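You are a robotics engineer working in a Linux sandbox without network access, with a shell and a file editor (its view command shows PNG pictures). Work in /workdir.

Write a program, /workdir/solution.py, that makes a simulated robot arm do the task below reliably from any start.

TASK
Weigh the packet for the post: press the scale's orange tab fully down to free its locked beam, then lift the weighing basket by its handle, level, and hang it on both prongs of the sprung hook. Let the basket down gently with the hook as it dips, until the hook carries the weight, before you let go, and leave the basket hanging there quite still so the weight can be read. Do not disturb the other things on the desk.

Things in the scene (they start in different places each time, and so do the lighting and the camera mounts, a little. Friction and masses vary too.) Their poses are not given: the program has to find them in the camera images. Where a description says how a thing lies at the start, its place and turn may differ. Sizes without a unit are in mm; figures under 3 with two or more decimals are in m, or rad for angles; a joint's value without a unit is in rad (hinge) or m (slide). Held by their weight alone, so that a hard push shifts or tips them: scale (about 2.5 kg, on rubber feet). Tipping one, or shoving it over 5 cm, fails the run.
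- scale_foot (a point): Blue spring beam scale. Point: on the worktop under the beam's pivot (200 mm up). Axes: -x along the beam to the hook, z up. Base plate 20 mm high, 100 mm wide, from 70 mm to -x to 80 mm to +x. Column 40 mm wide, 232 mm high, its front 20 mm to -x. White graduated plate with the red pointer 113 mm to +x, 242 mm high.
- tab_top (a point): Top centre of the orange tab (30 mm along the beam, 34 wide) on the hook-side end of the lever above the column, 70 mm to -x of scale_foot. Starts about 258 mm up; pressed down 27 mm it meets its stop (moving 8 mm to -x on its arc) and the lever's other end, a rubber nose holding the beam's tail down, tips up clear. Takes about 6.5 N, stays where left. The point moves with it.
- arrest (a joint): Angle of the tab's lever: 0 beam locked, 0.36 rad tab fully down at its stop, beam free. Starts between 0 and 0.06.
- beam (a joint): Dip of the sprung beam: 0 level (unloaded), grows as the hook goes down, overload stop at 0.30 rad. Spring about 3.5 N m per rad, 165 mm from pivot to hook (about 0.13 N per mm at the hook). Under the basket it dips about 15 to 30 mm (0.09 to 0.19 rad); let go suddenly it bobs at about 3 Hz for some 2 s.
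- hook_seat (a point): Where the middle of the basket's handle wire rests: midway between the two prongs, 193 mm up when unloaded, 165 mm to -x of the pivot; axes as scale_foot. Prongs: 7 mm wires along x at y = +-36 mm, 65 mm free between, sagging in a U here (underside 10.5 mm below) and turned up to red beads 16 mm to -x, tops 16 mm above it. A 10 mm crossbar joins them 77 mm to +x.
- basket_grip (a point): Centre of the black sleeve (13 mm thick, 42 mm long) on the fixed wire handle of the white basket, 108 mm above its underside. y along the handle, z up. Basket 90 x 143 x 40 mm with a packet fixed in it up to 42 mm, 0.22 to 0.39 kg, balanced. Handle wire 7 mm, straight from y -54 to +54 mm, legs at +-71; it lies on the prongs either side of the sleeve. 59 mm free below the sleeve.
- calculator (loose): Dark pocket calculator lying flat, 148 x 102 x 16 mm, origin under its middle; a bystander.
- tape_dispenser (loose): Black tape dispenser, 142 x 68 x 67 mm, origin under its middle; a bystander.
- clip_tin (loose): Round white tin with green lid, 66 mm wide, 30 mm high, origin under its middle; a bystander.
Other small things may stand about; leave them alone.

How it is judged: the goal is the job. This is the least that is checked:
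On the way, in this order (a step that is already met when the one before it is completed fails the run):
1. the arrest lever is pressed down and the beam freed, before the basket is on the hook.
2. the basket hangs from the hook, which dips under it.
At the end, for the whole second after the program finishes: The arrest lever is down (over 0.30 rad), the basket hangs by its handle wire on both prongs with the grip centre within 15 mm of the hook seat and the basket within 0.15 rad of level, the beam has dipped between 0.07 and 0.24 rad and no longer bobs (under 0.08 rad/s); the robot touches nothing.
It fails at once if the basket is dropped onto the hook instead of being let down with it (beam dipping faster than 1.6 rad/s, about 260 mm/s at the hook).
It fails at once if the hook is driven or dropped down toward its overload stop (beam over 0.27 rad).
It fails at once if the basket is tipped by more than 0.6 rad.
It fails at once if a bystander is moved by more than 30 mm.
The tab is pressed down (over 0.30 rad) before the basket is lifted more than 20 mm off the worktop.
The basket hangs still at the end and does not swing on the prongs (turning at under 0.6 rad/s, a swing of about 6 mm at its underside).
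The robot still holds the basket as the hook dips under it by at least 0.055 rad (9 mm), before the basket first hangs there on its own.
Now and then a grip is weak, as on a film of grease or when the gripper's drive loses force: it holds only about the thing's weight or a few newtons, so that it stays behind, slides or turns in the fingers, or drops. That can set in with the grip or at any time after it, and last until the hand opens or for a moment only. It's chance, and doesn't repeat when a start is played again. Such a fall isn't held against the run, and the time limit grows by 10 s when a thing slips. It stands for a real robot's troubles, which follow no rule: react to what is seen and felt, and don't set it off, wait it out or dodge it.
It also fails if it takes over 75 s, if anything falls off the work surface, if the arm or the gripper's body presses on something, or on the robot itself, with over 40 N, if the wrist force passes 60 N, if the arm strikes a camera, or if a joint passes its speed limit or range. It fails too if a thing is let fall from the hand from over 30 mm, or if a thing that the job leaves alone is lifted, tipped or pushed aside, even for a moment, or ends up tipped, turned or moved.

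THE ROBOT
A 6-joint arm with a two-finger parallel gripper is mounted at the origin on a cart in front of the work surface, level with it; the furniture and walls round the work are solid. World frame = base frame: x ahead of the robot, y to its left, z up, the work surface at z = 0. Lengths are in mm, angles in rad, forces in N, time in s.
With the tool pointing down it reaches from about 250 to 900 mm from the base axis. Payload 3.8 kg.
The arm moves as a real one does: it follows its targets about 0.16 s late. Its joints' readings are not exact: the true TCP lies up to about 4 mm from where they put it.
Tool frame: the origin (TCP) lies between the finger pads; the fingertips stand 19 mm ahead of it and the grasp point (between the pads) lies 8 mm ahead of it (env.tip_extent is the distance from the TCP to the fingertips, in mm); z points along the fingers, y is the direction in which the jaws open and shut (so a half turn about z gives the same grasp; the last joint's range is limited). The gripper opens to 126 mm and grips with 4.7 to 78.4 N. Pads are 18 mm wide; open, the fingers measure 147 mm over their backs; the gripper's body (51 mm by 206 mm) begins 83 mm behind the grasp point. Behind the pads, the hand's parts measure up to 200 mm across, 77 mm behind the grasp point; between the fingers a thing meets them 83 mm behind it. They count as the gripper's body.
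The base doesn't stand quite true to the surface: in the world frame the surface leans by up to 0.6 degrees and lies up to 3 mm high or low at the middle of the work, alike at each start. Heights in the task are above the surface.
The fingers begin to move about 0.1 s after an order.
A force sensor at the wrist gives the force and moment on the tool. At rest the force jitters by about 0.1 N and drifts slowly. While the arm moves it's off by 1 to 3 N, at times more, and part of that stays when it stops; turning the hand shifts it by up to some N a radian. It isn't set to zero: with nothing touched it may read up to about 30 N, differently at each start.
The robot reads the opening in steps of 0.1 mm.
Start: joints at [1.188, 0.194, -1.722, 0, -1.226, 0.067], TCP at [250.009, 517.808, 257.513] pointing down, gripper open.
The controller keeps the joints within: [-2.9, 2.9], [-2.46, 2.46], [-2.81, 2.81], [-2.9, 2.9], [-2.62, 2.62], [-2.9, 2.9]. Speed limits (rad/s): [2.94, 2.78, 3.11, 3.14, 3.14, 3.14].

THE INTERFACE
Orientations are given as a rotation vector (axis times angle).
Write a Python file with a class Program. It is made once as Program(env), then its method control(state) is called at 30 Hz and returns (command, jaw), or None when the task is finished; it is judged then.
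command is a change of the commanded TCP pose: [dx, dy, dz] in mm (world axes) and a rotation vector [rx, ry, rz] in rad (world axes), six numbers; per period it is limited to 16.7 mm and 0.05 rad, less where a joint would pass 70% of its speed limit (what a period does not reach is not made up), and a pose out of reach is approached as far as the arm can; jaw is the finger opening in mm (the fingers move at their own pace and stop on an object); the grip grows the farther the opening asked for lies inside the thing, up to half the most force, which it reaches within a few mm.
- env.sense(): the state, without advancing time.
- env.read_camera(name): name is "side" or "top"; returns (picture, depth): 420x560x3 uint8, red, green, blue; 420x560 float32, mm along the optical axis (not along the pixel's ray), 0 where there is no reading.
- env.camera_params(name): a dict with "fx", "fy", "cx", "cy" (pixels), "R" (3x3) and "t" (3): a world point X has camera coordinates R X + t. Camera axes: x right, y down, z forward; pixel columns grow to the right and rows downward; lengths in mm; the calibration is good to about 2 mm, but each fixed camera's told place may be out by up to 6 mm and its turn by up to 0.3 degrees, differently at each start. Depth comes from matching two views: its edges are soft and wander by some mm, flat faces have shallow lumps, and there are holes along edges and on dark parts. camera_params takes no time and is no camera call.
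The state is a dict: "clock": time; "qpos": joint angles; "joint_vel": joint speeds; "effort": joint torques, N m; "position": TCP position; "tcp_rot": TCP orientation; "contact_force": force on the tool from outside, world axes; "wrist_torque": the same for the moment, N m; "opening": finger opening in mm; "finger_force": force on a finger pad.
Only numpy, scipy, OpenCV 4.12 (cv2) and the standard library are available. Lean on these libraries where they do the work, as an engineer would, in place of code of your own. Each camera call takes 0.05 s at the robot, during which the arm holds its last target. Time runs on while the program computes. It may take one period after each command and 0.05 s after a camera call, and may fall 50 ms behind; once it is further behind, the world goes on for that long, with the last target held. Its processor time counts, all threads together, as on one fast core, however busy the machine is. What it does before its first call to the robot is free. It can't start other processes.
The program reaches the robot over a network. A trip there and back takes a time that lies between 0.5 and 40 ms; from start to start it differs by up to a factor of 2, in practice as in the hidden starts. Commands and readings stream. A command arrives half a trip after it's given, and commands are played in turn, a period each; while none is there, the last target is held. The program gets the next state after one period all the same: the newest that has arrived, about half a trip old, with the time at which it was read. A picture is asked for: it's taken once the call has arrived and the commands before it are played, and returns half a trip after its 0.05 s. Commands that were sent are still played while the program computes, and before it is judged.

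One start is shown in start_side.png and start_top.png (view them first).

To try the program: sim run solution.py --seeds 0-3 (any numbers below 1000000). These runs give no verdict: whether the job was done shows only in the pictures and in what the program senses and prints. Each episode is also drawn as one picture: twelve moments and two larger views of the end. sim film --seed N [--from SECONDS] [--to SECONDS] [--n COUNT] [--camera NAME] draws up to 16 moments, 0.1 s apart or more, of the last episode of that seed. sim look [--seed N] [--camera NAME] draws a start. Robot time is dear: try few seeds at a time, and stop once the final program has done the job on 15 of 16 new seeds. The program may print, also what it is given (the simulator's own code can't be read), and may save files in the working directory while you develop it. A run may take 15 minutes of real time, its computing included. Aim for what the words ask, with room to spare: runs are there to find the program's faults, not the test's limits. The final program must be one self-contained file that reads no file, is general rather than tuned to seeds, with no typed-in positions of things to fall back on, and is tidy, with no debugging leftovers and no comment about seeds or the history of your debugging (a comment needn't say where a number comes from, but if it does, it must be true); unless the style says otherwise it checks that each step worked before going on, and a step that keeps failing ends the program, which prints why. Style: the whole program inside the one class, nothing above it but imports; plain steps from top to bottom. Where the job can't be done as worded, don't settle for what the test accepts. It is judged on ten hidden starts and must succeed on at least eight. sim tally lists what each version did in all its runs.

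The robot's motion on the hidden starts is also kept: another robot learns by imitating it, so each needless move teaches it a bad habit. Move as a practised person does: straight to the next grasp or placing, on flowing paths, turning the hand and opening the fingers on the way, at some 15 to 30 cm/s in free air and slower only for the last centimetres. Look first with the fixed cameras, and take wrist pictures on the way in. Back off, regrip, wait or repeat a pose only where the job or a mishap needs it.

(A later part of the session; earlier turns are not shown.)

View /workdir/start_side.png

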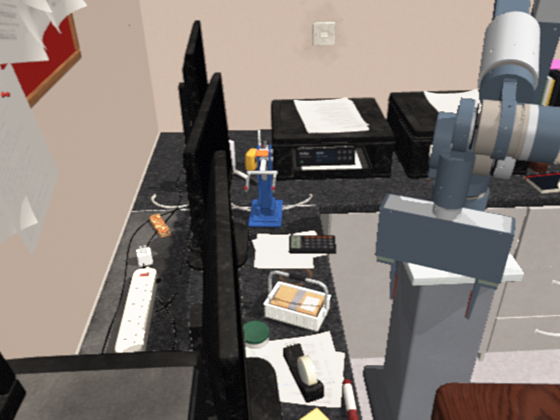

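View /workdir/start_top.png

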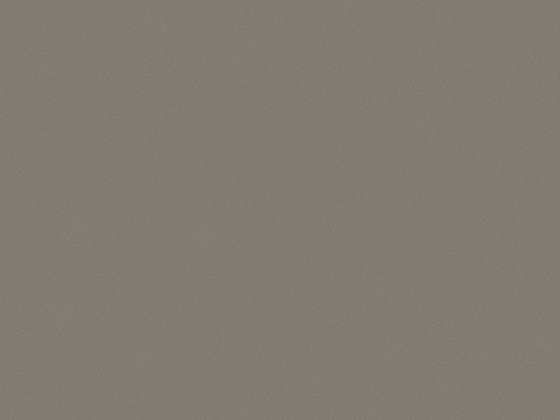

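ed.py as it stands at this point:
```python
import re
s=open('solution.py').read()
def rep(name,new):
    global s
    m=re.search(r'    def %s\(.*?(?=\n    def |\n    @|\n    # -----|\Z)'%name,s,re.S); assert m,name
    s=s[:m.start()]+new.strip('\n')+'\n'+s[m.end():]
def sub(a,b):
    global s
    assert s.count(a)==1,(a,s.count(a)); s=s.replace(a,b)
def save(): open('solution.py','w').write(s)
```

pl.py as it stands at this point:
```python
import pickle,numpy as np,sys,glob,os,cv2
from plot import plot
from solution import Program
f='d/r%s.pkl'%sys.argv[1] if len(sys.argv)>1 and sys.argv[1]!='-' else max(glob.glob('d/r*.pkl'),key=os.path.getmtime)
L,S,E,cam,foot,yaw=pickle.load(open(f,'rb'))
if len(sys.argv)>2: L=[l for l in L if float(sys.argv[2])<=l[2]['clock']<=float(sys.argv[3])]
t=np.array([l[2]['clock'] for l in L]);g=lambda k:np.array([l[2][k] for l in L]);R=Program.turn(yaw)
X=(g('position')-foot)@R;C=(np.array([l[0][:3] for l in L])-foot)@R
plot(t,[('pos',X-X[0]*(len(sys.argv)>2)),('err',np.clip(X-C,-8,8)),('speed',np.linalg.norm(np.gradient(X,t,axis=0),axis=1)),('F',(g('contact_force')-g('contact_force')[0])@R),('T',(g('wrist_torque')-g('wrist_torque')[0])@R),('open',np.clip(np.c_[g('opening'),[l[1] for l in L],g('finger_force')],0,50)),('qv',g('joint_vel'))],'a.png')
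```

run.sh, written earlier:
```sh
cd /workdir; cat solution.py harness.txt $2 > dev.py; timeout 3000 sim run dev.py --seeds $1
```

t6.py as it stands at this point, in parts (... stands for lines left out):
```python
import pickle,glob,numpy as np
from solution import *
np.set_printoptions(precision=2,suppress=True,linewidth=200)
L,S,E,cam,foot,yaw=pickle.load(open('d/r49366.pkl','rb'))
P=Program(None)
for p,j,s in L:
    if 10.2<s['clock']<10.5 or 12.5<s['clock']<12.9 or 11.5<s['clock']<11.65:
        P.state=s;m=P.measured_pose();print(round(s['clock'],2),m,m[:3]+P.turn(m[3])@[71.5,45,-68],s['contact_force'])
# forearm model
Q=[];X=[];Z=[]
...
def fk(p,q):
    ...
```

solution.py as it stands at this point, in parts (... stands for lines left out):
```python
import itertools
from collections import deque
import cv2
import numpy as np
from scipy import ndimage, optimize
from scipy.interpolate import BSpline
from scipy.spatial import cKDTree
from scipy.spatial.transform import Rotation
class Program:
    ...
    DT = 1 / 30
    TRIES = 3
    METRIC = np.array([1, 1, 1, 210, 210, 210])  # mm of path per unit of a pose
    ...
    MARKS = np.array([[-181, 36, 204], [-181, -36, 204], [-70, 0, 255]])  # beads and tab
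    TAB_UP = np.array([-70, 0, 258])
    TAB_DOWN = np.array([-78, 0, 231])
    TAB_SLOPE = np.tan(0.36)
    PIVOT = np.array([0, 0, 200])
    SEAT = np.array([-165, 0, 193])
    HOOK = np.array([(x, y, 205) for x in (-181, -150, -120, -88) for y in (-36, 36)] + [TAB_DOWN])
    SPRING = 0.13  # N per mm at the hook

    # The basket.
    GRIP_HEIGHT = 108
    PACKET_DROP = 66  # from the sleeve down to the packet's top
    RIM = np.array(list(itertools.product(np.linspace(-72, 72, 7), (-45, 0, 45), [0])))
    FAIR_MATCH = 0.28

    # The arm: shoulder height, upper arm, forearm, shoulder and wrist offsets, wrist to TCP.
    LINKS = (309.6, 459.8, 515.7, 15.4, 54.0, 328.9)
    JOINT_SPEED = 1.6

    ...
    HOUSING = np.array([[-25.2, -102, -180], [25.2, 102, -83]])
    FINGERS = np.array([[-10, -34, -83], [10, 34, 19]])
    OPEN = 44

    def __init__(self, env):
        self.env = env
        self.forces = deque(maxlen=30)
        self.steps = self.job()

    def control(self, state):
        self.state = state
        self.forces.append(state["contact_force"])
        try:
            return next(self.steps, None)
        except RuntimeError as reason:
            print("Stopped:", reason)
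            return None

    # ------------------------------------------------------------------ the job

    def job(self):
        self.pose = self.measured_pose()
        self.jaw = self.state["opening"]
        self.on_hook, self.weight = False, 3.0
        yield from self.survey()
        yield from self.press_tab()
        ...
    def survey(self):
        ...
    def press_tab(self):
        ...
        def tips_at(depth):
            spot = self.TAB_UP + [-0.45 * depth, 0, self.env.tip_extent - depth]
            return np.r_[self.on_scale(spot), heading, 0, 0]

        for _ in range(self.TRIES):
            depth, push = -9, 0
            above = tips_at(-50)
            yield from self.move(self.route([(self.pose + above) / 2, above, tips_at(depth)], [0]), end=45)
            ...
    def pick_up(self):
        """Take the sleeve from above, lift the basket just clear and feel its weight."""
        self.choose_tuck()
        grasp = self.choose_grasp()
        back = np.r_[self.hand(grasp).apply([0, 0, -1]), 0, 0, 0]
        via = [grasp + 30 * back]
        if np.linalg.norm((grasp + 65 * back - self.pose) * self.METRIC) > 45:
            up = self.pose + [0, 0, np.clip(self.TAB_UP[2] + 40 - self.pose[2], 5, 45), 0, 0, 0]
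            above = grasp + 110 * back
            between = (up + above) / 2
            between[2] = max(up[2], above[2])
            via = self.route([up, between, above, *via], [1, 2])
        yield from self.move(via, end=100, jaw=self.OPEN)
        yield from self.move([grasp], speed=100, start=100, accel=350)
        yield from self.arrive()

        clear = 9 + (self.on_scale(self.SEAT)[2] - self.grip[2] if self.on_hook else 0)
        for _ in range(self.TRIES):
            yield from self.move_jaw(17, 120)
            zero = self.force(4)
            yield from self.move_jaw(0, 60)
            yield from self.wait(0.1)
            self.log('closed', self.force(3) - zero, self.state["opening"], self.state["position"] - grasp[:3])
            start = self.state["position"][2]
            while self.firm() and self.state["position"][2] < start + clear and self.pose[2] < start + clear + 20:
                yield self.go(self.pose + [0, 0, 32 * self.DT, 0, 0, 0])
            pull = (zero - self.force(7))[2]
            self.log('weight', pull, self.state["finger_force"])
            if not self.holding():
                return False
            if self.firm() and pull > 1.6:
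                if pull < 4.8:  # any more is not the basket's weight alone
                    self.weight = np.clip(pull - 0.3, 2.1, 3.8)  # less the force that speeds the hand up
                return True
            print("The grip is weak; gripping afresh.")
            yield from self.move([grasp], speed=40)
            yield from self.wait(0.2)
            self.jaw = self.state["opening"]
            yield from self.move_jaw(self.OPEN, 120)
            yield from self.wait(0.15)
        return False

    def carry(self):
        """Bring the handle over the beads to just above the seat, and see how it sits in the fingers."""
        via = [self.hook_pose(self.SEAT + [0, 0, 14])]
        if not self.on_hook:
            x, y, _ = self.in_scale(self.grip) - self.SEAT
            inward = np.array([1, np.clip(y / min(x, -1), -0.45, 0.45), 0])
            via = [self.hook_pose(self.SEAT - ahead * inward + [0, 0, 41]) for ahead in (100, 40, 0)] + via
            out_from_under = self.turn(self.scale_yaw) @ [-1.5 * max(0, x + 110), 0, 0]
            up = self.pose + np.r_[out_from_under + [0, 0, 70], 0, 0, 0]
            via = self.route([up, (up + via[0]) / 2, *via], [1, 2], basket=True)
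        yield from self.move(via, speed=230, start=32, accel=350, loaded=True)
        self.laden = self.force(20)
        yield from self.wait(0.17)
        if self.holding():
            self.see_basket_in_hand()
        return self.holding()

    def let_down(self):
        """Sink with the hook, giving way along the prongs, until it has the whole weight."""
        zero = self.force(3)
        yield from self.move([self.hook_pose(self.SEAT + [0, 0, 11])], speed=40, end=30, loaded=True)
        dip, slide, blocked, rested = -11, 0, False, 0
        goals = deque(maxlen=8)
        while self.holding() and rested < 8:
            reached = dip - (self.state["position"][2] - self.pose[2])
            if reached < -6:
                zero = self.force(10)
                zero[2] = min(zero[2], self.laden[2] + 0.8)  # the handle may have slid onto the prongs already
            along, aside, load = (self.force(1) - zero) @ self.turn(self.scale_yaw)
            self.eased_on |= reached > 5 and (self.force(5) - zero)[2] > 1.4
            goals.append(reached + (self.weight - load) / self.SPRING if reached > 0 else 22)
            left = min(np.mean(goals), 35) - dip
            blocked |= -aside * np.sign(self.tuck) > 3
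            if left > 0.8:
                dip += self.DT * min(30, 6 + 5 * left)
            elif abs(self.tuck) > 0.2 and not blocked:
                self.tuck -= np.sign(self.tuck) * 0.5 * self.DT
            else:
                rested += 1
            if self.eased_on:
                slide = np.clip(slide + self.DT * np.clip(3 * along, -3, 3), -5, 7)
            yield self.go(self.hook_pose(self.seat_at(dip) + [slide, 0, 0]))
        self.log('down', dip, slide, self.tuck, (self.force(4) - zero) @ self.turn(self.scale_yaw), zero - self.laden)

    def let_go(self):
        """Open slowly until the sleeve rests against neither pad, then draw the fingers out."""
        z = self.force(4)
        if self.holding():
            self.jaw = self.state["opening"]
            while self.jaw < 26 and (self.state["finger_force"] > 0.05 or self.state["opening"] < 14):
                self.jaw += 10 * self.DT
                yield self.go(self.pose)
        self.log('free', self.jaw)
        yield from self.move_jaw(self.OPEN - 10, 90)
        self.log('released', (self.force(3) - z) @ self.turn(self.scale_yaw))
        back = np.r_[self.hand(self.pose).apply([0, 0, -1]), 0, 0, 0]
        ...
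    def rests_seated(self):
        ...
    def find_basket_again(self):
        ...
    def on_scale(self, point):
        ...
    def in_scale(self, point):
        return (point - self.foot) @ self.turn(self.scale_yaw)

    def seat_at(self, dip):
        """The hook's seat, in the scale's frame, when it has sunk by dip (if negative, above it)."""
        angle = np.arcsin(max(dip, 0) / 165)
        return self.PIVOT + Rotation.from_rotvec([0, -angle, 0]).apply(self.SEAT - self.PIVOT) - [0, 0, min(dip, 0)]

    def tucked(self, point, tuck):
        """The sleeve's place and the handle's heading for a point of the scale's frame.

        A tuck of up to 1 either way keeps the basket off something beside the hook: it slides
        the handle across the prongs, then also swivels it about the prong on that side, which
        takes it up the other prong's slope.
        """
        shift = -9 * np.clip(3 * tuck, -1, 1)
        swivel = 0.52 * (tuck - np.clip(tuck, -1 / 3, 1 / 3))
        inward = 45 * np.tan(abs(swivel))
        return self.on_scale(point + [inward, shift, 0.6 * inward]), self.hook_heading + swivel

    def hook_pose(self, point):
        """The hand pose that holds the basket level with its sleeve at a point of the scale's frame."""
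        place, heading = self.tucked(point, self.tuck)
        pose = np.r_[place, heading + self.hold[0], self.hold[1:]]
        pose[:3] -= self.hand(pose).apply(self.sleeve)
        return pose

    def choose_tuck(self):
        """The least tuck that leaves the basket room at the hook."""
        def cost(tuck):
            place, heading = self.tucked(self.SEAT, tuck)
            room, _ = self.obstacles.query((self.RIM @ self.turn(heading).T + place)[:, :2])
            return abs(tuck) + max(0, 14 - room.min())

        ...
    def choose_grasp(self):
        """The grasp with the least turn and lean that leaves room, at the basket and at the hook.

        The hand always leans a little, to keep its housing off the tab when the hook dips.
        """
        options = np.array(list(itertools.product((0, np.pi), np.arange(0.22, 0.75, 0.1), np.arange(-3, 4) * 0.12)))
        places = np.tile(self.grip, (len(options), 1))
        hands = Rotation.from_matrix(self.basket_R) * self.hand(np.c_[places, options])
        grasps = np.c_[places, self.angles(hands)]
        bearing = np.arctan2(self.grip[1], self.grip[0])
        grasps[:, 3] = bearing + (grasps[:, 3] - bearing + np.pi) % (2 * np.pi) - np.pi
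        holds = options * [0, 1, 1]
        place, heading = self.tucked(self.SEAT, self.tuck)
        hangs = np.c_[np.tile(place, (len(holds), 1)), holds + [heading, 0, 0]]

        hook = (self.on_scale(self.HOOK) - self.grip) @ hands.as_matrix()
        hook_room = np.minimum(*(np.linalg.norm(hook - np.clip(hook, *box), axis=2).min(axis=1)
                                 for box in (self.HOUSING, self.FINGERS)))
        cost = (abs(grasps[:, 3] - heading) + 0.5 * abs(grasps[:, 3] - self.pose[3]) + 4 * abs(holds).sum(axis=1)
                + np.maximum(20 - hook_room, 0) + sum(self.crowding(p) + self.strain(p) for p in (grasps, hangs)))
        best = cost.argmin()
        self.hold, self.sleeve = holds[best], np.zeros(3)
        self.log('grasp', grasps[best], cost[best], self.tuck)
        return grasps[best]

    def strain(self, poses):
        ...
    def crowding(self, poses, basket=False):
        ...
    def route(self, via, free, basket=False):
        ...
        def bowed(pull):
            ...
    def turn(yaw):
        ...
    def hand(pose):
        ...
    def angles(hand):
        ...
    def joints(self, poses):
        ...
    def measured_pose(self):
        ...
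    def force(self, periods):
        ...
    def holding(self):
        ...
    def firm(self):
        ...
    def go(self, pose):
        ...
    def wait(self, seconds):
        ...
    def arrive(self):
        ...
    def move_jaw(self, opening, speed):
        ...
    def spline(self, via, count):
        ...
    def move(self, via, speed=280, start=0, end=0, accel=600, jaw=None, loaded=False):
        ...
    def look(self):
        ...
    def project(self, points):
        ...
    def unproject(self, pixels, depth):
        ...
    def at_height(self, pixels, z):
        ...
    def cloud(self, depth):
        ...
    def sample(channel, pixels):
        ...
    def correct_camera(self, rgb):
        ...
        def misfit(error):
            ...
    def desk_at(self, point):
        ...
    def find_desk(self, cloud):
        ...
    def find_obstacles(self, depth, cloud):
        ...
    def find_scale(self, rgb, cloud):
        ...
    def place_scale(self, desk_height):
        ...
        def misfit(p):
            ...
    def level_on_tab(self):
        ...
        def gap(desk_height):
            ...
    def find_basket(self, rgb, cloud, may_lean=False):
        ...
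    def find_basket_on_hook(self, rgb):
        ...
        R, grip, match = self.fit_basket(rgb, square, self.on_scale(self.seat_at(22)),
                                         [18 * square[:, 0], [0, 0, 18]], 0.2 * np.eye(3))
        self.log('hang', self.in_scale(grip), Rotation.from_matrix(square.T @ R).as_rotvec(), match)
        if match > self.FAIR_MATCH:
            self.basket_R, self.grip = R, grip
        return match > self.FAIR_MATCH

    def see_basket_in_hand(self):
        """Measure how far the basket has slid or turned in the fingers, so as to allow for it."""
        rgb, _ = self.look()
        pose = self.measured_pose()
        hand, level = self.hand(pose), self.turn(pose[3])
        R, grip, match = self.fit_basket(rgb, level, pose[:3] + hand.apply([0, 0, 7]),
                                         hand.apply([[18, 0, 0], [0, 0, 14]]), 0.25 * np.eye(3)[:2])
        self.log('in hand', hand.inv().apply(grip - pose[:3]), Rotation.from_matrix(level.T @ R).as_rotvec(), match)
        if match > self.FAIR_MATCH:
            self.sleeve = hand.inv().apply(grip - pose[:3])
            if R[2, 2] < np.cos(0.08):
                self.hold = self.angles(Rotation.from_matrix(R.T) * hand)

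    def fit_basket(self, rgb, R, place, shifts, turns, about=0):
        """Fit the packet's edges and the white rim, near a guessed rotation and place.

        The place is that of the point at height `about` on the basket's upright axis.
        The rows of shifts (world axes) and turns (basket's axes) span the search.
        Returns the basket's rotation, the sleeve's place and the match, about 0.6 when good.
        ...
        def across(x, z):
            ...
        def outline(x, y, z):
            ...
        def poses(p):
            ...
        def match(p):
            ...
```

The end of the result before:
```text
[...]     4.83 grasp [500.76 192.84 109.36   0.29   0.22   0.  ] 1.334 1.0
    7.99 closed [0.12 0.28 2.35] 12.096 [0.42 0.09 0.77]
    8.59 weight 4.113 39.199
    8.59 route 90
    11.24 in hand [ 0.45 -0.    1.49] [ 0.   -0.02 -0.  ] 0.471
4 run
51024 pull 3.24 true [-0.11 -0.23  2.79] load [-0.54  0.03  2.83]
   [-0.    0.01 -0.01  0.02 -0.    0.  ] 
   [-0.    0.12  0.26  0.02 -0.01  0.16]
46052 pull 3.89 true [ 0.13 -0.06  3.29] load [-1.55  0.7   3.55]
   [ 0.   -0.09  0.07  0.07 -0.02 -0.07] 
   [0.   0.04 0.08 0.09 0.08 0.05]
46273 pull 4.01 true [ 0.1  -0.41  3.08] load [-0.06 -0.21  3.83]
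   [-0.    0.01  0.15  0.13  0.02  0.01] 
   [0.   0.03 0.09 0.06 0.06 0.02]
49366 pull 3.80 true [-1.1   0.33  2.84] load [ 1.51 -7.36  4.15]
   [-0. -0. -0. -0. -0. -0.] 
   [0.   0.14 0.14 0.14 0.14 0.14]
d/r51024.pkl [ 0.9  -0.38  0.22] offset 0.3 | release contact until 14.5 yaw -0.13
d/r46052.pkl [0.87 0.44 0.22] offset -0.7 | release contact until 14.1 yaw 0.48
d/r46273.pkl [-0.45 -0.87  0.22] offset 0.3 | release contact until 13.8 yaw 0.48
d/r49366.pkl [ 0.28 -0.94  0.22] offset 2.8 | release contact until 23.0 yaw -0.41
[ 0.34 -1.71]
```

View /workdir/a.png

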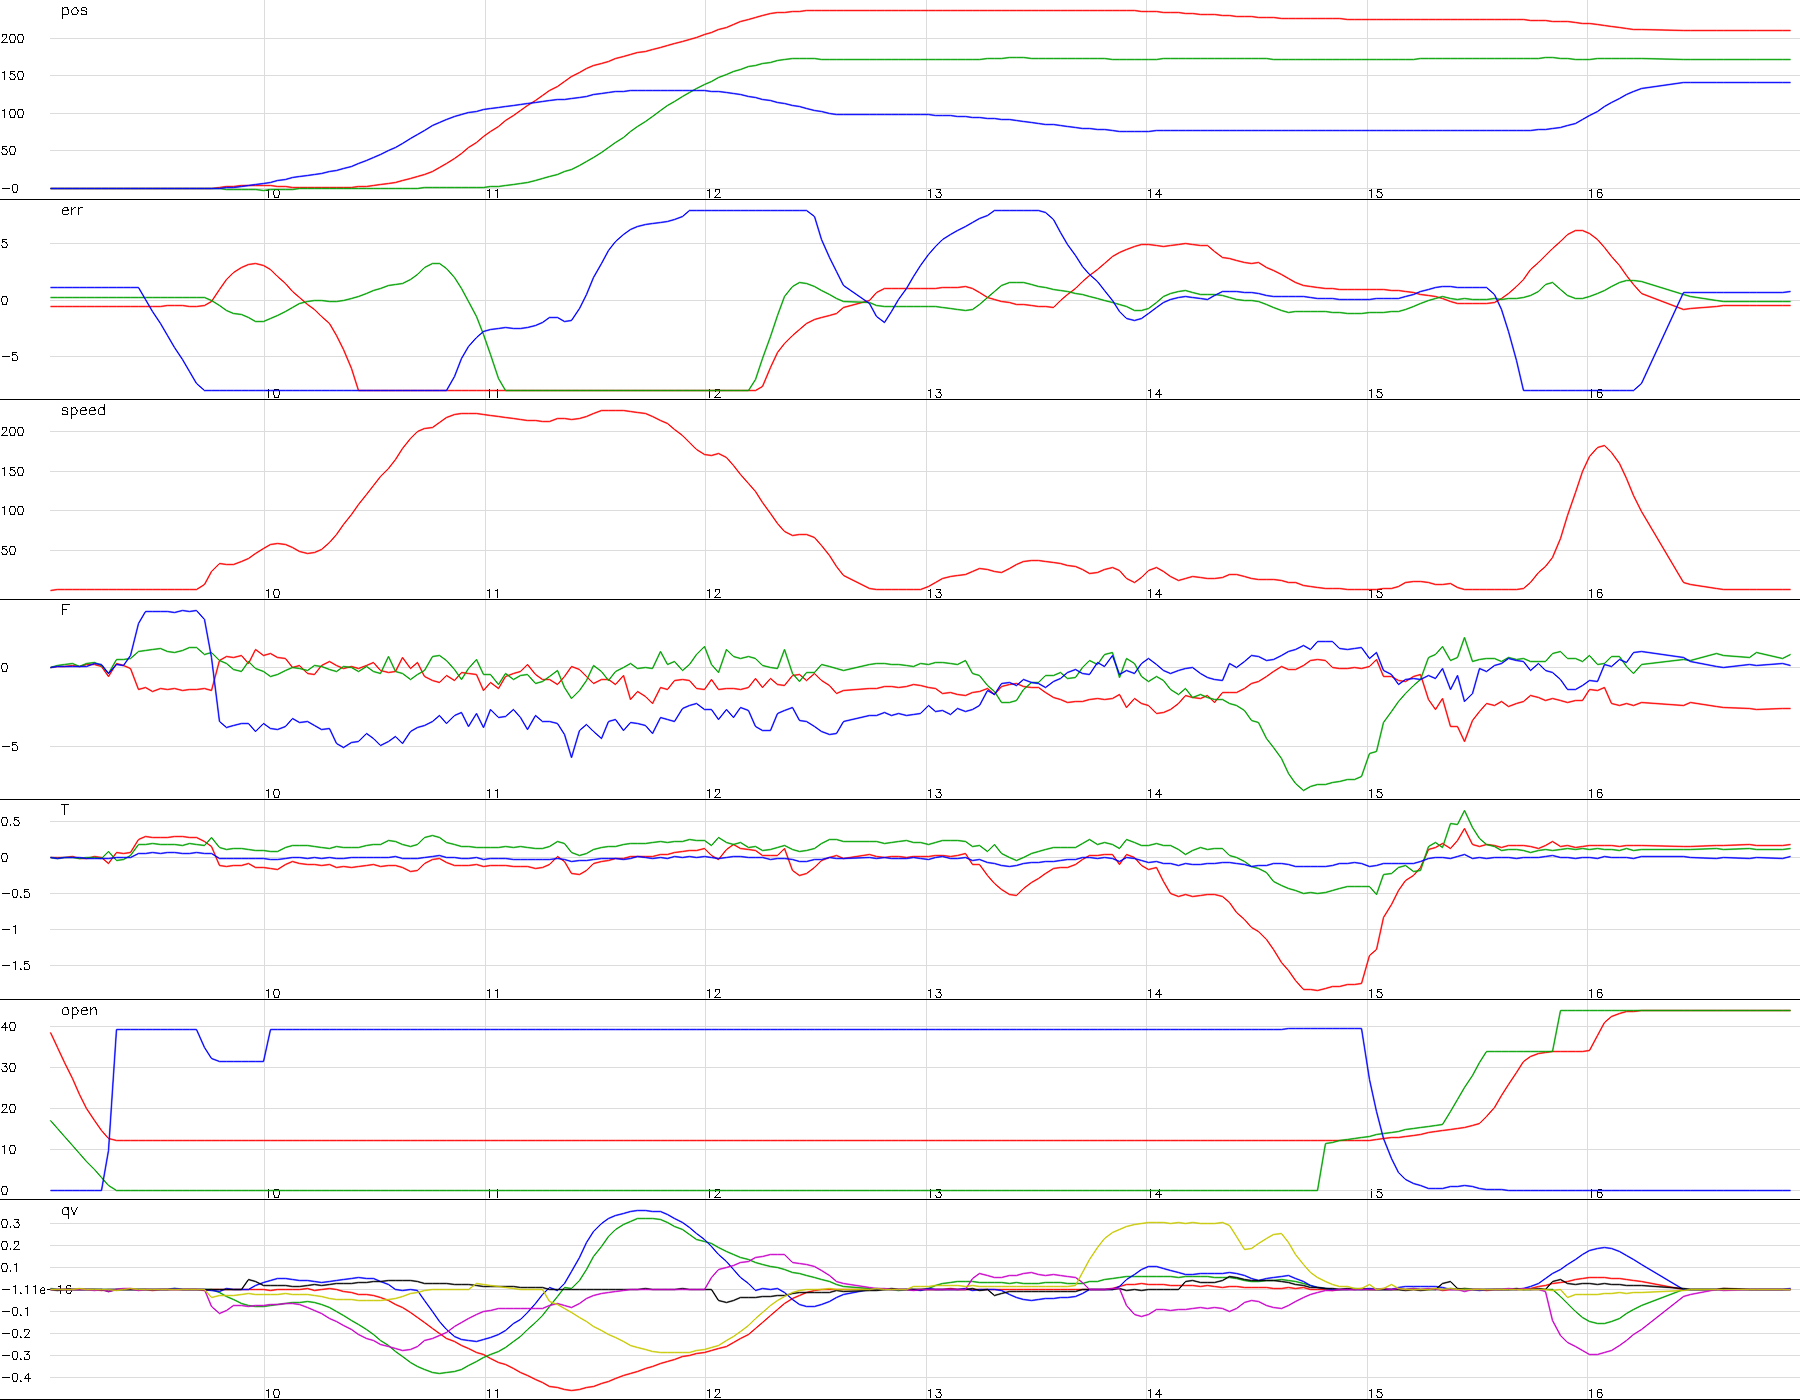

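```bash
cd /workdir; sim film --seed 4 --from 10.8 --to 11.92 --n 4 --camera side; python3 - <<'E'
import re
s=open('harness.txt').read()
s=s.replace("if out is None:","if out is None or (hasattr(self,'hold') and state['clock']>7 and np.linalg.norm(state['contact_force']-self.force(15))>12):")
open('harness.txt','w').write(s)
import pickle,numpy as np
from solution import *
np.set_printoptions(precision=2,suppress=True,linewidth=250)
L,S,E,cam,foot,yaw=pickle.load(open('d/r49366.pkl','rb'));P=Program(None);P.foot=foot;P.scale_yaw=yaw
for p,j,s in L[::2]:
    if 12.9<s['clock']<15: P.state=s;m=P.measured_pose();print(round(s['clock'],2),m[:4],P.in_scale(m[:3])-P.SEAT,s['contact_force']-L[380][2]['contact_force'],s['wrist_torque']-L[380][2]['wrist_torque'])
print(L[380][2]['clock'])
E
```

```text
picture: /workdir/pics/part_2_4.png
12.94 [565.09 -90.22 208.24  -0.06] [16.23 -8.74 15.39] [ 0.24 -0.66 -0.35] [ 0.   -0.12  0.05]
13.01 [565.11 -90.22 208.21  -0.06] [16.21 -8.73 15.36] [ 0.43 -0.52  0.26] [-0.03 -0.12  0.02]
13.07 [564.99 -90.26 207.56  -0.06] [16.29 -8.82 14.71] [ 0.65 -0.21 -0.1 ] [ 0.03 -0.15  0.06]
13.14 [564.79 -90.23 206.41  -0.06] [16.35 -9.02 13.55] [ 0.58 -0.08  0.03] [ 0.03 -0.15  0.04]
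13.21 [564.77 -90.22 205.07  -0.06] [16.35 -9.03 12.22] [0. 0. 0.] [0. 0. 0.]
13.28 [566.   -90.01 203.71  -0.06] [15.67 -7.99 10.86] [-0.8   0.11  1.22] [-0.    0.16 -0.02]
13.34 [567.08 -90.26 202.61  -0.06] [15.47 -6.9   9.75] [-1.81  0.37  1.66] [ 0.05  0.36 -0.06]
13.41 [567.41 -90.31 200.87  -0.06] [15.39 -6.58  8.01] [-1.78  0.14  1.49] [-0.02  0.47 -0.06]
13.47 [567.2  -90.3  198.5   -0.06] [15.46 -6.78  5.65] [-0.62 -0.06  1.68] [ 0.    0.26 -0.02]
13.54 [566.88 -90.26 196.05  -0.06] [15.55 -7.08  3.2 ] [-0.09  0.02  1.4 ] [ 0.01  0.13 -0.01]
13.61 [566.61 -90.25 193.75  -0.06] [15.65 -7.34  0.89] [0.27 0.36 1.98] [0.   0.04 0.01]
13.68 [566.45 -90.24 191.68  -0.06] [15.71 -7.49 -1.18] [0.02 0.64 2.56] [-0.01  0.    0.01]
13.74 [566.15 -90.2  189.96  -0.06] [15.78 -7.78 -2.89] [0.92 0.07 2.24] [ 0.03 -0.15  0.05]
13.81 [565.86 -90.21 188.54  -0.08] [15.91 -8.04 -4.32] [ 1.3  -0.09  2.72] [-0.   -0.15  0.05]
13.88 [565.54 -90.01 186.71  -0.09] [15.85 -8.42 -6.14] [-0.13  0.24  2.23] [-0.02  0.01 -0.01]
13.94 [565.33 -89.43 185.91  -0.11] [15.4  -8.83 -6.94] [0.78 0.11 2.28] [ 0.01 -0.12  0.04]
14.01 [565.84 -88.76 186.51  -0.13] [14.58 -8.63 -6.35] [-0.12  0.96  3.24] [ 0.04  0.05 -0.02]
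14.07 [567.32 -88.06 187.52  -0.15] [13.35 -7.55 -5.33] [0.09 1.33 2.44] [ 0.09  0.2  -0.03]
14.14 [568.12 -87.48 188.    -0.17] [12.5  -7.05 -4.85] [-0.93  1.2   2.46] [ 0.13  0.42 -0.06]
14.21 [568.43 -86.59 187.95  -0.19] [11.57 -7.12 -4.9 ] [-1.22  0.92  2.67] [ 0.12  0.43 -0.06]
14.28 [568.69 -85.6  187.75  -0.21] [10.55 -7.26 -5.11] [-1.33  0.78  2.05] [ 0.13  0.39 -0.04]
14.34 [569.03 -84.66 187.68  -0.23] [ 9.56 -7.32 -5.18] [-1.54  0.66  1.83] [ 0.14  0.41 -0.03]
14.41 [569.18 -83.4  187.64  -0.25] [ 8.34 -7.68 -5.22] [-1.83  0.82  2.63] [ 0.12  0.67 -0.04]
14.47 [569.6  -82.32 187.56  -0.27] [ 7.18 -7.73 -5.3 ] [-2.99  0.65  3.41] [ 0.08  0.91 -0.07]
14.54 [569.61 -81.48 187.36  -0.28] [ 6.41 -8.05 -5.5 ] [-4.19  0.72  3.13] [ 0.07  1.1  -0.07]
14.61 [569.41 -80.64 187.24  -0.3 ] [ 5.71 -8.57 -5.61] [-5.62  0.61  3.41] [ 0.03  1.46 -0.04]
14.68 [569.55 -79.98 187.21  -0.31] [ 5.06 -8.7  -5.65] [-6.96  1.42  3.8 ] [ 0.07  1.73 -0.08]
14.74 [569.76 -79.64 187.15  -0.32] [ 4.66 -8.64 -5.71] [-7.38  0.99  3.79] [ 0.09  1.85 -0.08]
14.81 [569.76 -79.45 187.03  -0.33] [ 4.48 -8.71 -5.83] [-7.26  0.93  4.33] [ 0.09  1.84 -0.07]
14.88 [569.7  -79.39 186.98  -0.33] [ 4.45 -8.79 -5.87] [-6.86  1.33  3.84] [ 0.13  1.79 -0.04]
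14.94 [569.67 -79.34 186.98  -0.33] [ 4.42 -8.84 -5.88] [-6.81  1.2   3.84] [ 0.15  1.75 -0.03]
13.2083
```

View /workdir/pics/part_2_4.png

```bash
cd /workdir; bash run.sh 4 | tail -14; python3 - <<'E'
import pickle,numpy as np
from solution import *
np.set_printoptions(precision=2,suppress=True,linewidth=250)
L,S,E,cam,foot,yaw=pickle.load(open('d/r49366.pkl','rb'));P=Program(None);P.foot=foot;P.scale_yaw=yaw
t0=[c for c,a in E if a[0]=='in hand'][0];z=None
for p,j,s in L:
    if s['clock']>t0:
        z=z or s;P.state=s;m=P.measured_pose();print(round(s['clock'],2),m[:4],P.in_scale(m[:3])-P.SEAT,s['contact_force']-z['contact_force'],s['wrist_torque']-z['wrist_torque'],round(s['finger_force']))
E
```

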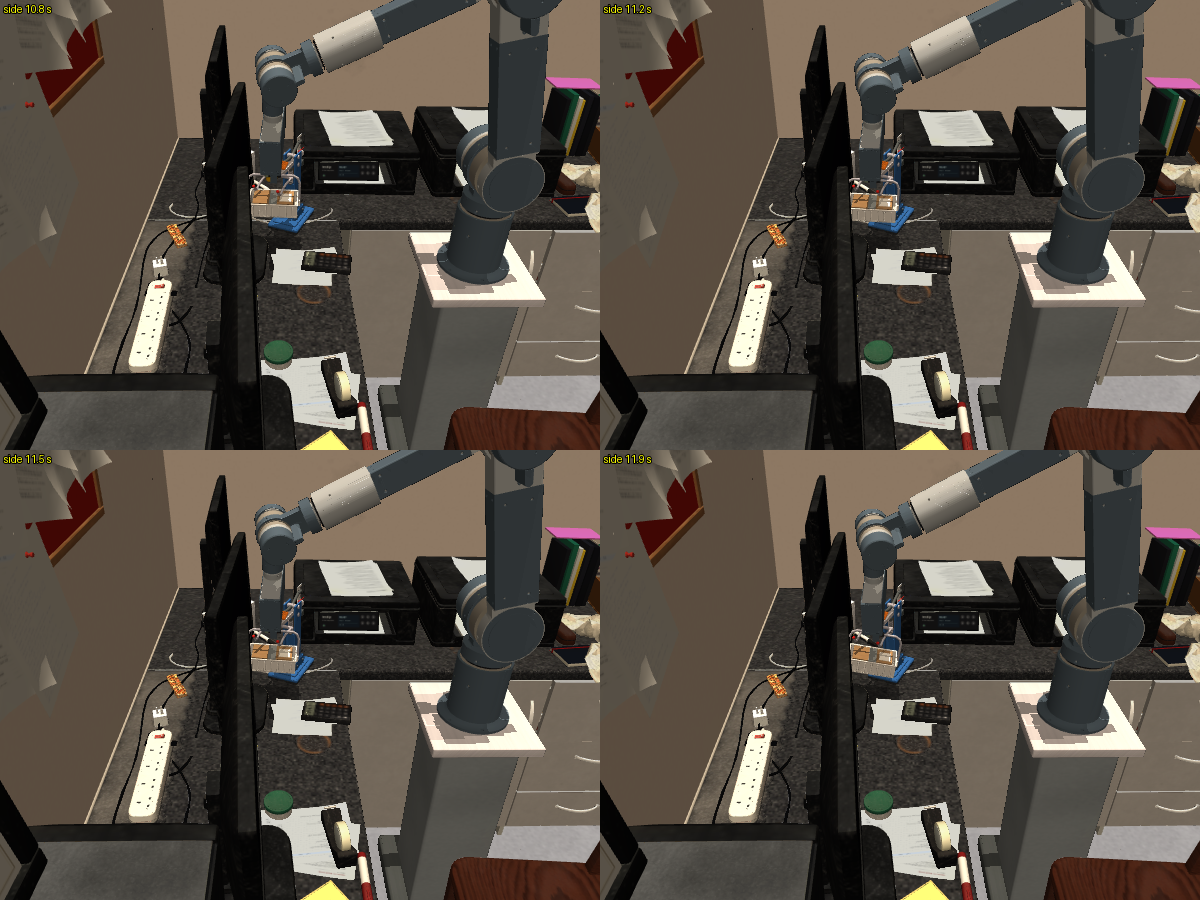

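```text
    KEY 49366
    KEY 49366
    KEY 49366
    KEY 49366
    KEY 49366
    KEY 49366
    KEY 49366
    KEY 49366
    KEY 49366
    KEY 49366
    KEY 49366
    KEY 49366
seed 4 drawn, picture: /workdir/pics/film_43_4.png
1 run
11.27 [565.19 -89.86 217.65  -0.06] [15.86 -8.8  24.8 ] [0. 0. 0.] [0. 0. 0.] 39
11.3 [565.24 -89.85 217.66  -0.06] [15.83 -8.75 24.8 ] [-0.48  0.04  0.19] [ 0.02  0.06 -0.03] 39
11.33 [565.27 -89.87 217.67  -0.06] [15.84 -8.72 24.82] [-0.6  -0.01  0.38] [ 0.02  0.09 -0.02] 39
11.37 [565.36 -89.89 217.67  -0.06] [15.81 -8.63 24.82] [-1.42  0.3   1.7 ] [-0.02  0.22 -0.05] 39
11.4 [565.29 -89.9  217.5   -0.06] [15.85 -8.68 24.64] [-2.72  0.45  3.42] [-0.09  0.53 -0.12] 39
11.43 [565.   -90.   217.13  -0.06] [16.06 -8.91 24.28] [-4.6   0.5   5.83] [-0.14  0.87 -0.18] 39
11.47 [564.48 -90.11 216.5   -0.06] [16.36 -9.35 23.65] [-7.47  0.45 10.04] [-0.29  1.46 -0.33] 39
11.5 [563.77 -90.25 215.7   -0.06] [16.77 -9.94 22.84] [-10.21   0.76  13.41] [-0.4   2.   -0.44] 39
11.53 [562.97 -90.4  214.81  -0.06] [ 17.22 -10.62  21.95] [-14.71   1.28  17.93] [-0.55  2.72 -0.61] 39
11.57 [562.31 -90.57 213.99  -0.06] [ 17.65 -11.16  21.13] [-17.54   0.8   20.65] [-0.67  3.23 -0.69] 39
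11.6 [561.61 -90.7  213.08  -0.06] [ 18.04 -11.75  20.22] [-18.49   0.9   21.68] [-0.75  3.45 -0.81] 39
11.63 [561.   -90.81 212.17  -0.06] [ 18.38 -12.26  19.31] [-22.29   0.83  25.55] [-0.94  4.32 -1.02] 39
11.67 [560.41 -90.91 211.24  -0.06] [ 18.71 -12.77  18.38] [-22.71   1.27  26.21] [-0.95  4.53 -1.06] 39
11.7 [559.87 -90.99 210.32  -0.06] [ 19.   -13.23  17.46] [-26.68   1.17  29.63] [-1.13  5.22 -1.26] 39
11.73 [559.33 -91.09 209.37  -0.06] [ 19.29 -13.69  16.52] [-30.28   1.17  31.57] [-1.13  5.69 -1.36] 39
11.77 [558.82 -91.1  208.39  -0.06] [ 19.51 -14.15  15.53] [-29.65   2.32  33.16] [-0.95  5.83 -1.43] 39
11.8 [558.42 -91.08 207.48  -0.06] [ 19.65 -14.54  14.63] [-34.37   3.9   40.67] [-1.02  6.85 -1.7 ] 39
11.83 [558.05 -91.08 206.66  -0.06] [ 19.8  -14.87  13.81] [-36.88   3.81  44.38] [-1.16  7.15 -1.79] 39
11.87 [557.77 -91.14 205.95  -0.06] [ 19.97 -15.11  13.09] [-38.37   4.88  48.13] [-1.13  7.45 -1.85] 39
11.9 [557.67 -91.37 205.32  -0.06] [ 20.21 -15.11  12.46] [-37.04   3.61  46.8 ] [-1.18  7.24 -1.78] 39
```

```bash
cd /workdir; cat > e7.py <<'E'
from ed import *
rep('control','''
    def control(self, state):
        self.state = state
        self.forces.append(state["contact_force"])
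        try:
            if np.linalg.norm(self.forces[-1] - self.forces[0]) > 38:
                raise RuntimeError("the hand ran into something")
            return next(self.steps, None)
        except RuntimeError as reason:
            print("Stopped:", reason)
            return None
''')
rep('let_down','''
    def let_down(self):
        """Sink with the hook until it has the whole weight, giving way so the wire finds the seat."""
        zero = self.force(3)
        yield from self.move([self.hook_pose(self.SEAT + [0, 0, 11])], speed=40, end=30, loaded=True)
        dip, give, blocked, rested = -11, np.zeros(3), False, 0
        goals = deque(maxlen=8)
        deadline = self.state["clock"] + 8
        while self.holding() and rested < 8:
            if self.state["clock"] > deadline:
                raise RuntimeError("something keeps the basket from going down with the hook")
            reached = dip - (self.state["position"][2] - self.pose[2])
            along, aside, load = (self.force(1) - zero) @ self.turn(self.scale_yaw)
            if reached < -6 and load < 1.5 and abs(aside) < 1.5:
                zero = self.force(10)
                zero[2] = min(zero[2], self.laden[2] + 0.8)  # the handle may have slid onto the prongs already
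            self.eased_on |= reached > 5 and (self.force(5) - zero)[2] > 1.4
            blocked |= self.eased_on and -aside * np.sign(self.tuck) > 3
            goals.append(reached + (self.weight - min(load, self.weight + 1)) / self.SPRING)
            left = min(np.mean(goals), 35) - dip

            if load > self.weight + 3:  # caught on something that is not the hook
                dip -= 30 * self.DT
            elif left > 0.8 or dip < 0:
                dip += self.DT * np.clip(6 + 5 * left, 10, 30)
            elif abs(self.tuck) > 0.2 and not blocked:
                self.tuck -= np.sign(self.tuck) * 0.5 * self.DT
            else:
                rested += 1
            drift = [np.clip(3 * along, -3, 3) * self.eased_on, 3 * (aside - np.clip(aside, -2, 2)), 0]
            give = np.clip(give + self.DT * np.array(drift), [-5, -3, 0], [7, 3, 0])
            yield self.go(self.hook_pose(self.seat_at(dip) + give))
        self.log('down', dip, give, self.tuck, (self.force(4) - zero) @ self.turn(self.scale_yaw), zero - self.laden)
''')
rep('tucked','''
    def tucked(self, point, tuck):
        """The sleeve's place and the basket's rotation for a point of the scale's frame.

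        A tuck of up to 1 either way keeps the basket off something beside the hook: it slides
        the handle across the prongs, then also swivels it about the prong on that side, which
        takes the other end up the other prong's slope.
        """
        shift = -9 * np.clip(3 * tuck, -1, 1)
        swivel = 0.52 * (tuck - np.clip(tuck, -1 / 3, 1 / 3))
        inward = 45 * np.tan(abs(swivel))
        return (self.on_scale(point + [inward, shift, 0.36 * inward]),
                Rotation.from_euler("ZY", [self.hook_heading + swivel, 0.36 * swivel]))
''')
rep('hook_pose','''
    def hook_pose(self, point):
        """The hand pose that holds the basket ready to hang, its sleeve at a point of the scale's frame."""
        place, basket = self.tucked(point, self.tuck)
        hand = basket * self.hold
        return np.r_[place - hand.apply(self.sleeve), self.angles(hand)]
''')
sub('''            place, heading = self.tucked(self.SEAT, tuck)
            room, _ = self.obstacles.query((self.RIM @ self.turn(heading).T + place)[:, :2])
            return abs(tuck) + max(0, 14 - room.min())''','''            place, basket = self.tucked(self.SEAT, tuck)
            room, _ = self.obstacles.query((basket.apply(self.RIM) + place)[:, :2])
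            return abs(tuck) + max(0, 20 - room.min())''')
sub("(-45, 0, 45), [0])","(-45, 0, 45), [-68])")
sub('''        holds = options * [0, 1, 1]
        place, heading = self.tucked(self.SEAT, self.tuck)
        hangs = np.c_[np.tile(place, (len(holds), 1)), holds + [heading, 0, 0]]
''','''        holds = self.hand(np.c_[places, options * [0, 1, 1]])
        place, basket = self.tucked(self.SEAT, self.tuck)
        hangs = np.c_[np.tile(place, (len(holds), 1)), self.angles(basket * holds)]
''')
sub('''abs(grasps[:, 3] - heading) + 0.5 * abs(grasps[:, 3] - self.pose[3]) + 4 * abs(holds).sum(axis=1)
                + np.maximum(20 - hook_room, 0) + sum(''','''abs(grasps[:, 3] - hangs[:, 3]) + 0.5 * abs(grasps[:, 3] - self.pose[3])
                + 4 * abs(options[:, 1:]).sum(axis=1) + np.maximum(20 - hook_room, 0)
                + sum(''')
rep('see_basket_in_hand','''
    def see_basket_in_hand(self):
        """Measure how far the basket has slid or turned in the fingers, so as to allow for it."""
        rgb, _ = self.look()
        tcp, hand = self.state["position"], Rotation.from_rotvec(self.state["tcp_rot"])
        expected = (hand * self.hold.inv()).as_matrix()
        R, grip, match = self.fit_basket(rgb, expected, tcp + hand.apply([0, 0, 6]),
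                                         hand.apply([[18, 0, 0], [0, 0, 14]]), 0.25 * np.eye(3)[:2])
        self.log('in hand', hand.inv().apply(grip - tcp), Rotation.from_matrix(expected.T @ R).as_rotvec(), match)
        if match > self.FAIR_MATCH:
            self.sleeve = hand.inv().apply(grip - tcp)
            if R[:, 2] @ expected[:, 2] < np.cos(0.08):
                self.hold = Rotation.from_matrix(R.T) * hand
''')
rep('route','''
    def route(self, via, shares, basket=False):
        """Draw the first control points toward the base, each by its share, as far as tall things ask for."""
        def bowed(pull):
            points = np.array(via)
            for point, share in zip(points, shares):
                point[:2] *= 1 - share * pull / np.linalg.norm(point[:2])
            return points

        pull = min((0, 20, 40, 60), key=lambda p: p / 20 + self.crowding(self.spline(bowed(p), 20), basket).sum())
        if pull: self.log('route', pull)
        return bowed(pull)
''')
sub("tips_at(depth)], [0])","tips_at(depth)], [1])")
sub("above, *via], [1, 2])","above, *via], [0, 1, 1])")
sub("*via], [1, 2], basket","*via], [0.3, 1, 1], basket")
save()
E
python3 e7.py; sed -i "s/            print('KEY',key)/            if out is None: print('KEY',key)/" harness.txt; timeout 300 python3 t8.py | head -16; bash run.sh 4,1 | grep -v -e before -e drawn -e printed -e desk; python3 pl.py 49366 8 17
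```

View /workdir/a.png

```text
[450.36 250.88 111.18   1.68   0.22   0.  ] tuck 0.0 | hand  89 bask  99 q4 0.18 q5 0.67 q6 1.28 | hand  87 bask 109 q4 0.25 q5 0.70 q6 0.91 bead 22 0.04
[553.17 257.74 108.38   1.98   0.62   0.24] tuck 0.0 | hand  29 bask  99 q4 1.45 q5 0.36 q6 1.26 | hand  29 bask  20 q4 1.34 q5 0.37 q6 0.71 bead 22 0.04
[497.29 176.76 112.93  -0.76   0.22  -0.24] tuck 0.0 | hand  37 bask  99 q4 0.32 q5 1.06 q6 1.51 | hand  37 bask  87 q4 0.37 q5 0.82 q6 1.50 bead 22 0.04
[502.04 194.44 107.96   0.29   0.22  -0.12] tuck 1.0 | hand  36 bask  99 q4 0.34 q5 0.82 q6 0.71 | hand  53 bask  10 q4 0.33 q5 0.85 q6 0.50 bead 36 0.04
[472.22 240.74 112.76  -0.48   0.22  -0.  ] tuck 0.0 | hand  49 bask  99 q4 0.14 q5 1.13 q6 1.32 | hand  55 bask  66 q4 0.24 q5 1.13 q6 1.14 bead 22 0.05
[493.91 329.61 109.38   0.59   0.22   0.  ] tuck 0.0 | hand  53 bask  99 q4 0.26 q5 0.97 q6 1.21 | hand  53 bask  34 q4 0.26 q5 1.00 q6 0.66 bead 22 0.04
[458.48 239.07 107.83   0.43   0.22   0.  ] tuck 0.0 | hand  54 bask  99 q4 0.26 q5 0.94 q6 1.35 | hand 132 bask  86 q4 0.26 q5 0.97 q6 0.41 bead 22 0.05
[502.33 199.36 116.89   0.13   0.22   0.  ] tuck 0.0 | hand  67 bask  99 q4 0.24 q5 1.01 q6 1.22 | hand 101 bask  57 q4 0.25 q5 1.04 q6 0.56 bead 22 0.03
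[497.49 172.43 110.38   0.66   0.22   0.  ] tuck 0.0 | hand  36 bask  99 q4 0.29 q5 0.85 q6 0.99 | hand  77 bask  44 q4 0.28 q5 0.89 q6 0.52 bead 22 0.04
[528.43 213.72 108.52   2.42   0.42   0.  ] tuck 0.0 | hand  37 bask  99 q4 0.42 q5 0.53 q6 2.42 | hand  37 bask  48 q4 0.50 q5 0.56 q6 2.39 bead 22 0.04
[467.17 255.24 108.46  -0.88   0.22  -0.12] tuck 0.0 | hand  31 bask  99 q4 0.18 q5 1.14 q6 1.59 | hand  37 bask  92 q4 0.28 q5 0.92 q6 1.58 bead 22 0.05
[490.04 200.38 110.76  -0.86   0.22  -0.24] tuck 0.0 | hand  33 bask  99 q4 0.29 q5 1.10 q6 1.61 | hand  36 bask  38 q4 0.37 q5 0.94 q6 1.60 bead 22 0.04
[476.66 198.2  113.66   0.25   0.22   0.  ] tuck 0.0 | hand  53 bask  99 q4 0.25 q5 0.97 q6 1.28 | hand 135 bask  92 q4 0.25 q5 1.00 q6 0.49 bead 22 0.04
[444.96 309.06 109.25  -0.14   0.22   0.  ] tuck 0.0 | hand  78 bask  99 q4 0.16 q5 1.10 q6 1.34 | hand 117 bask  94 q4 0.25 q5 1.06 q6 0.97 bead 22 0.03
[449.1  273.01 110.31   1.63   0.22   0.  ] tuck 0.0 | hand  55 bask  99 q4 0.21 q5 0.68 q6 1.23 | hand  49 bask  42 q4 0.25 q5 0.72 q6 0.79 bead 22 0.04
[526.04 160.26 112.17   0.76   0.22   0.  ] tuck 0.0 | hand  31 bask  99 q4 0.29 q5 0.83 q6 0.93 | hand  64 bask  53 q4 0.28 q5 0.86 q6 0.11 bead 22 0.04
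seed 4: ran (18.12 s, 0.44 s of it while the program computed)
  peaks (forces smoothed over 0.04 s; joint_speed as a share of its limit): {'wrist_N': 21.06, 'joint_speed': 0.29}
    0.07 hand [-1.6   1.85] 9.105
    0.24 basket 0.699 38.701 [501.77 194.41 107.92] [0.29 0.   0.  ]
    4.78 press 14.437 233.074 [ 3.38 -2.48 20.46]
    4.78 hand [-1.15  0.85] 6.836
    4.83 after [ 514.31 -230.35   -0.15] -1.977 [500.76 192.84 109.36]
    4.83 grasp [500.76 192.84 109.36   0.29   0.22  -0.12] 1.786 1.0
    8.00 closed [-0.36  0.69  2.47] 12.096 [0.39 0.15 0.77]
    8.60 weight 4.112 39.199
    8.60 route 60
    11.15 in hand [-1.4  0.   2.2] [-0.01 -0.03  0.  ] 0.505
    13.90 down 26.386 [-2.54 -2.39  0.  ] 0.55 [ 1.51 -2.62  4.36] [-0.26  0.58  0.21]
    15.00 free 23.096
    15.13 released [-2.25  3.21 -1.09]
    15.93 hang [-162.59  -11.95  166.24] [-0.02 -0.01 -0.  ] 0.451
    16.76 still [0.02 0.01]
    16.82 hang [-162.59  -11.81  166.24] [-0.02 -0.02  0.  ] 0.447
    The basket (3.8 N) hangs still, 12 mm off centre, with the hook 27 mm down.
    KEY 49366
seed 1: ran (17.87 s, 0.36 s of it while the program computed)
  peaks (forces smoothed over 0.04 s; joint_speed as a share of its limit): {'wrist_N': 21.54, 'joint_speed': 0.41}
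    0.06 hand [0.55 0.85] 8.893
    0.21 basket 0.537 38.566 [553.15 257.54 108.56] [1.98 0.   0.  ]
    4.39 press 14.482 235.143 [ 2.83 -1.94 21.21]
    4.39 hand [-0.85 -0.55] 8.945
    4.44 after [ 445.55 -191.65   -0.  ] -1.697 [551.5  258.75 109.74]
    4.44 grasp [551.5  258.75 109.74   1.98   0.62   0.24] 9.814 0.0
    7.94 closed [ 0.25  0.45 -0.31] 12.096 [0.81 0.53 1.43]
    8.54 weight 4.143 39.162
    8.54 route 60
    12.15 in hand [-0.05 -0.    5.96] [-0. -0.  0.] 0.404
    14.28 down 33.601 [0.1 0.  0. ] 0.0 [-1.35  0.47  3.79] [-0.13  0.46  0.33]
    14.78 free 17.096
    14.98 released [ 1.08 -0.44 -0.59]
    15.77 hang [-162.59   -1.48  166.01] [-0.03 -0.02  0.01] 0.516
    16.51 still [0.06 0.04]
    16.57 hang [-162.59   -1.19  165.69] [-0.03 -0.01  0.01] 0.526
    The basket (3.8 N) hangs still, 1 mm off centre, with the hook 27 mm down.
    KEY 47074
2 run
```

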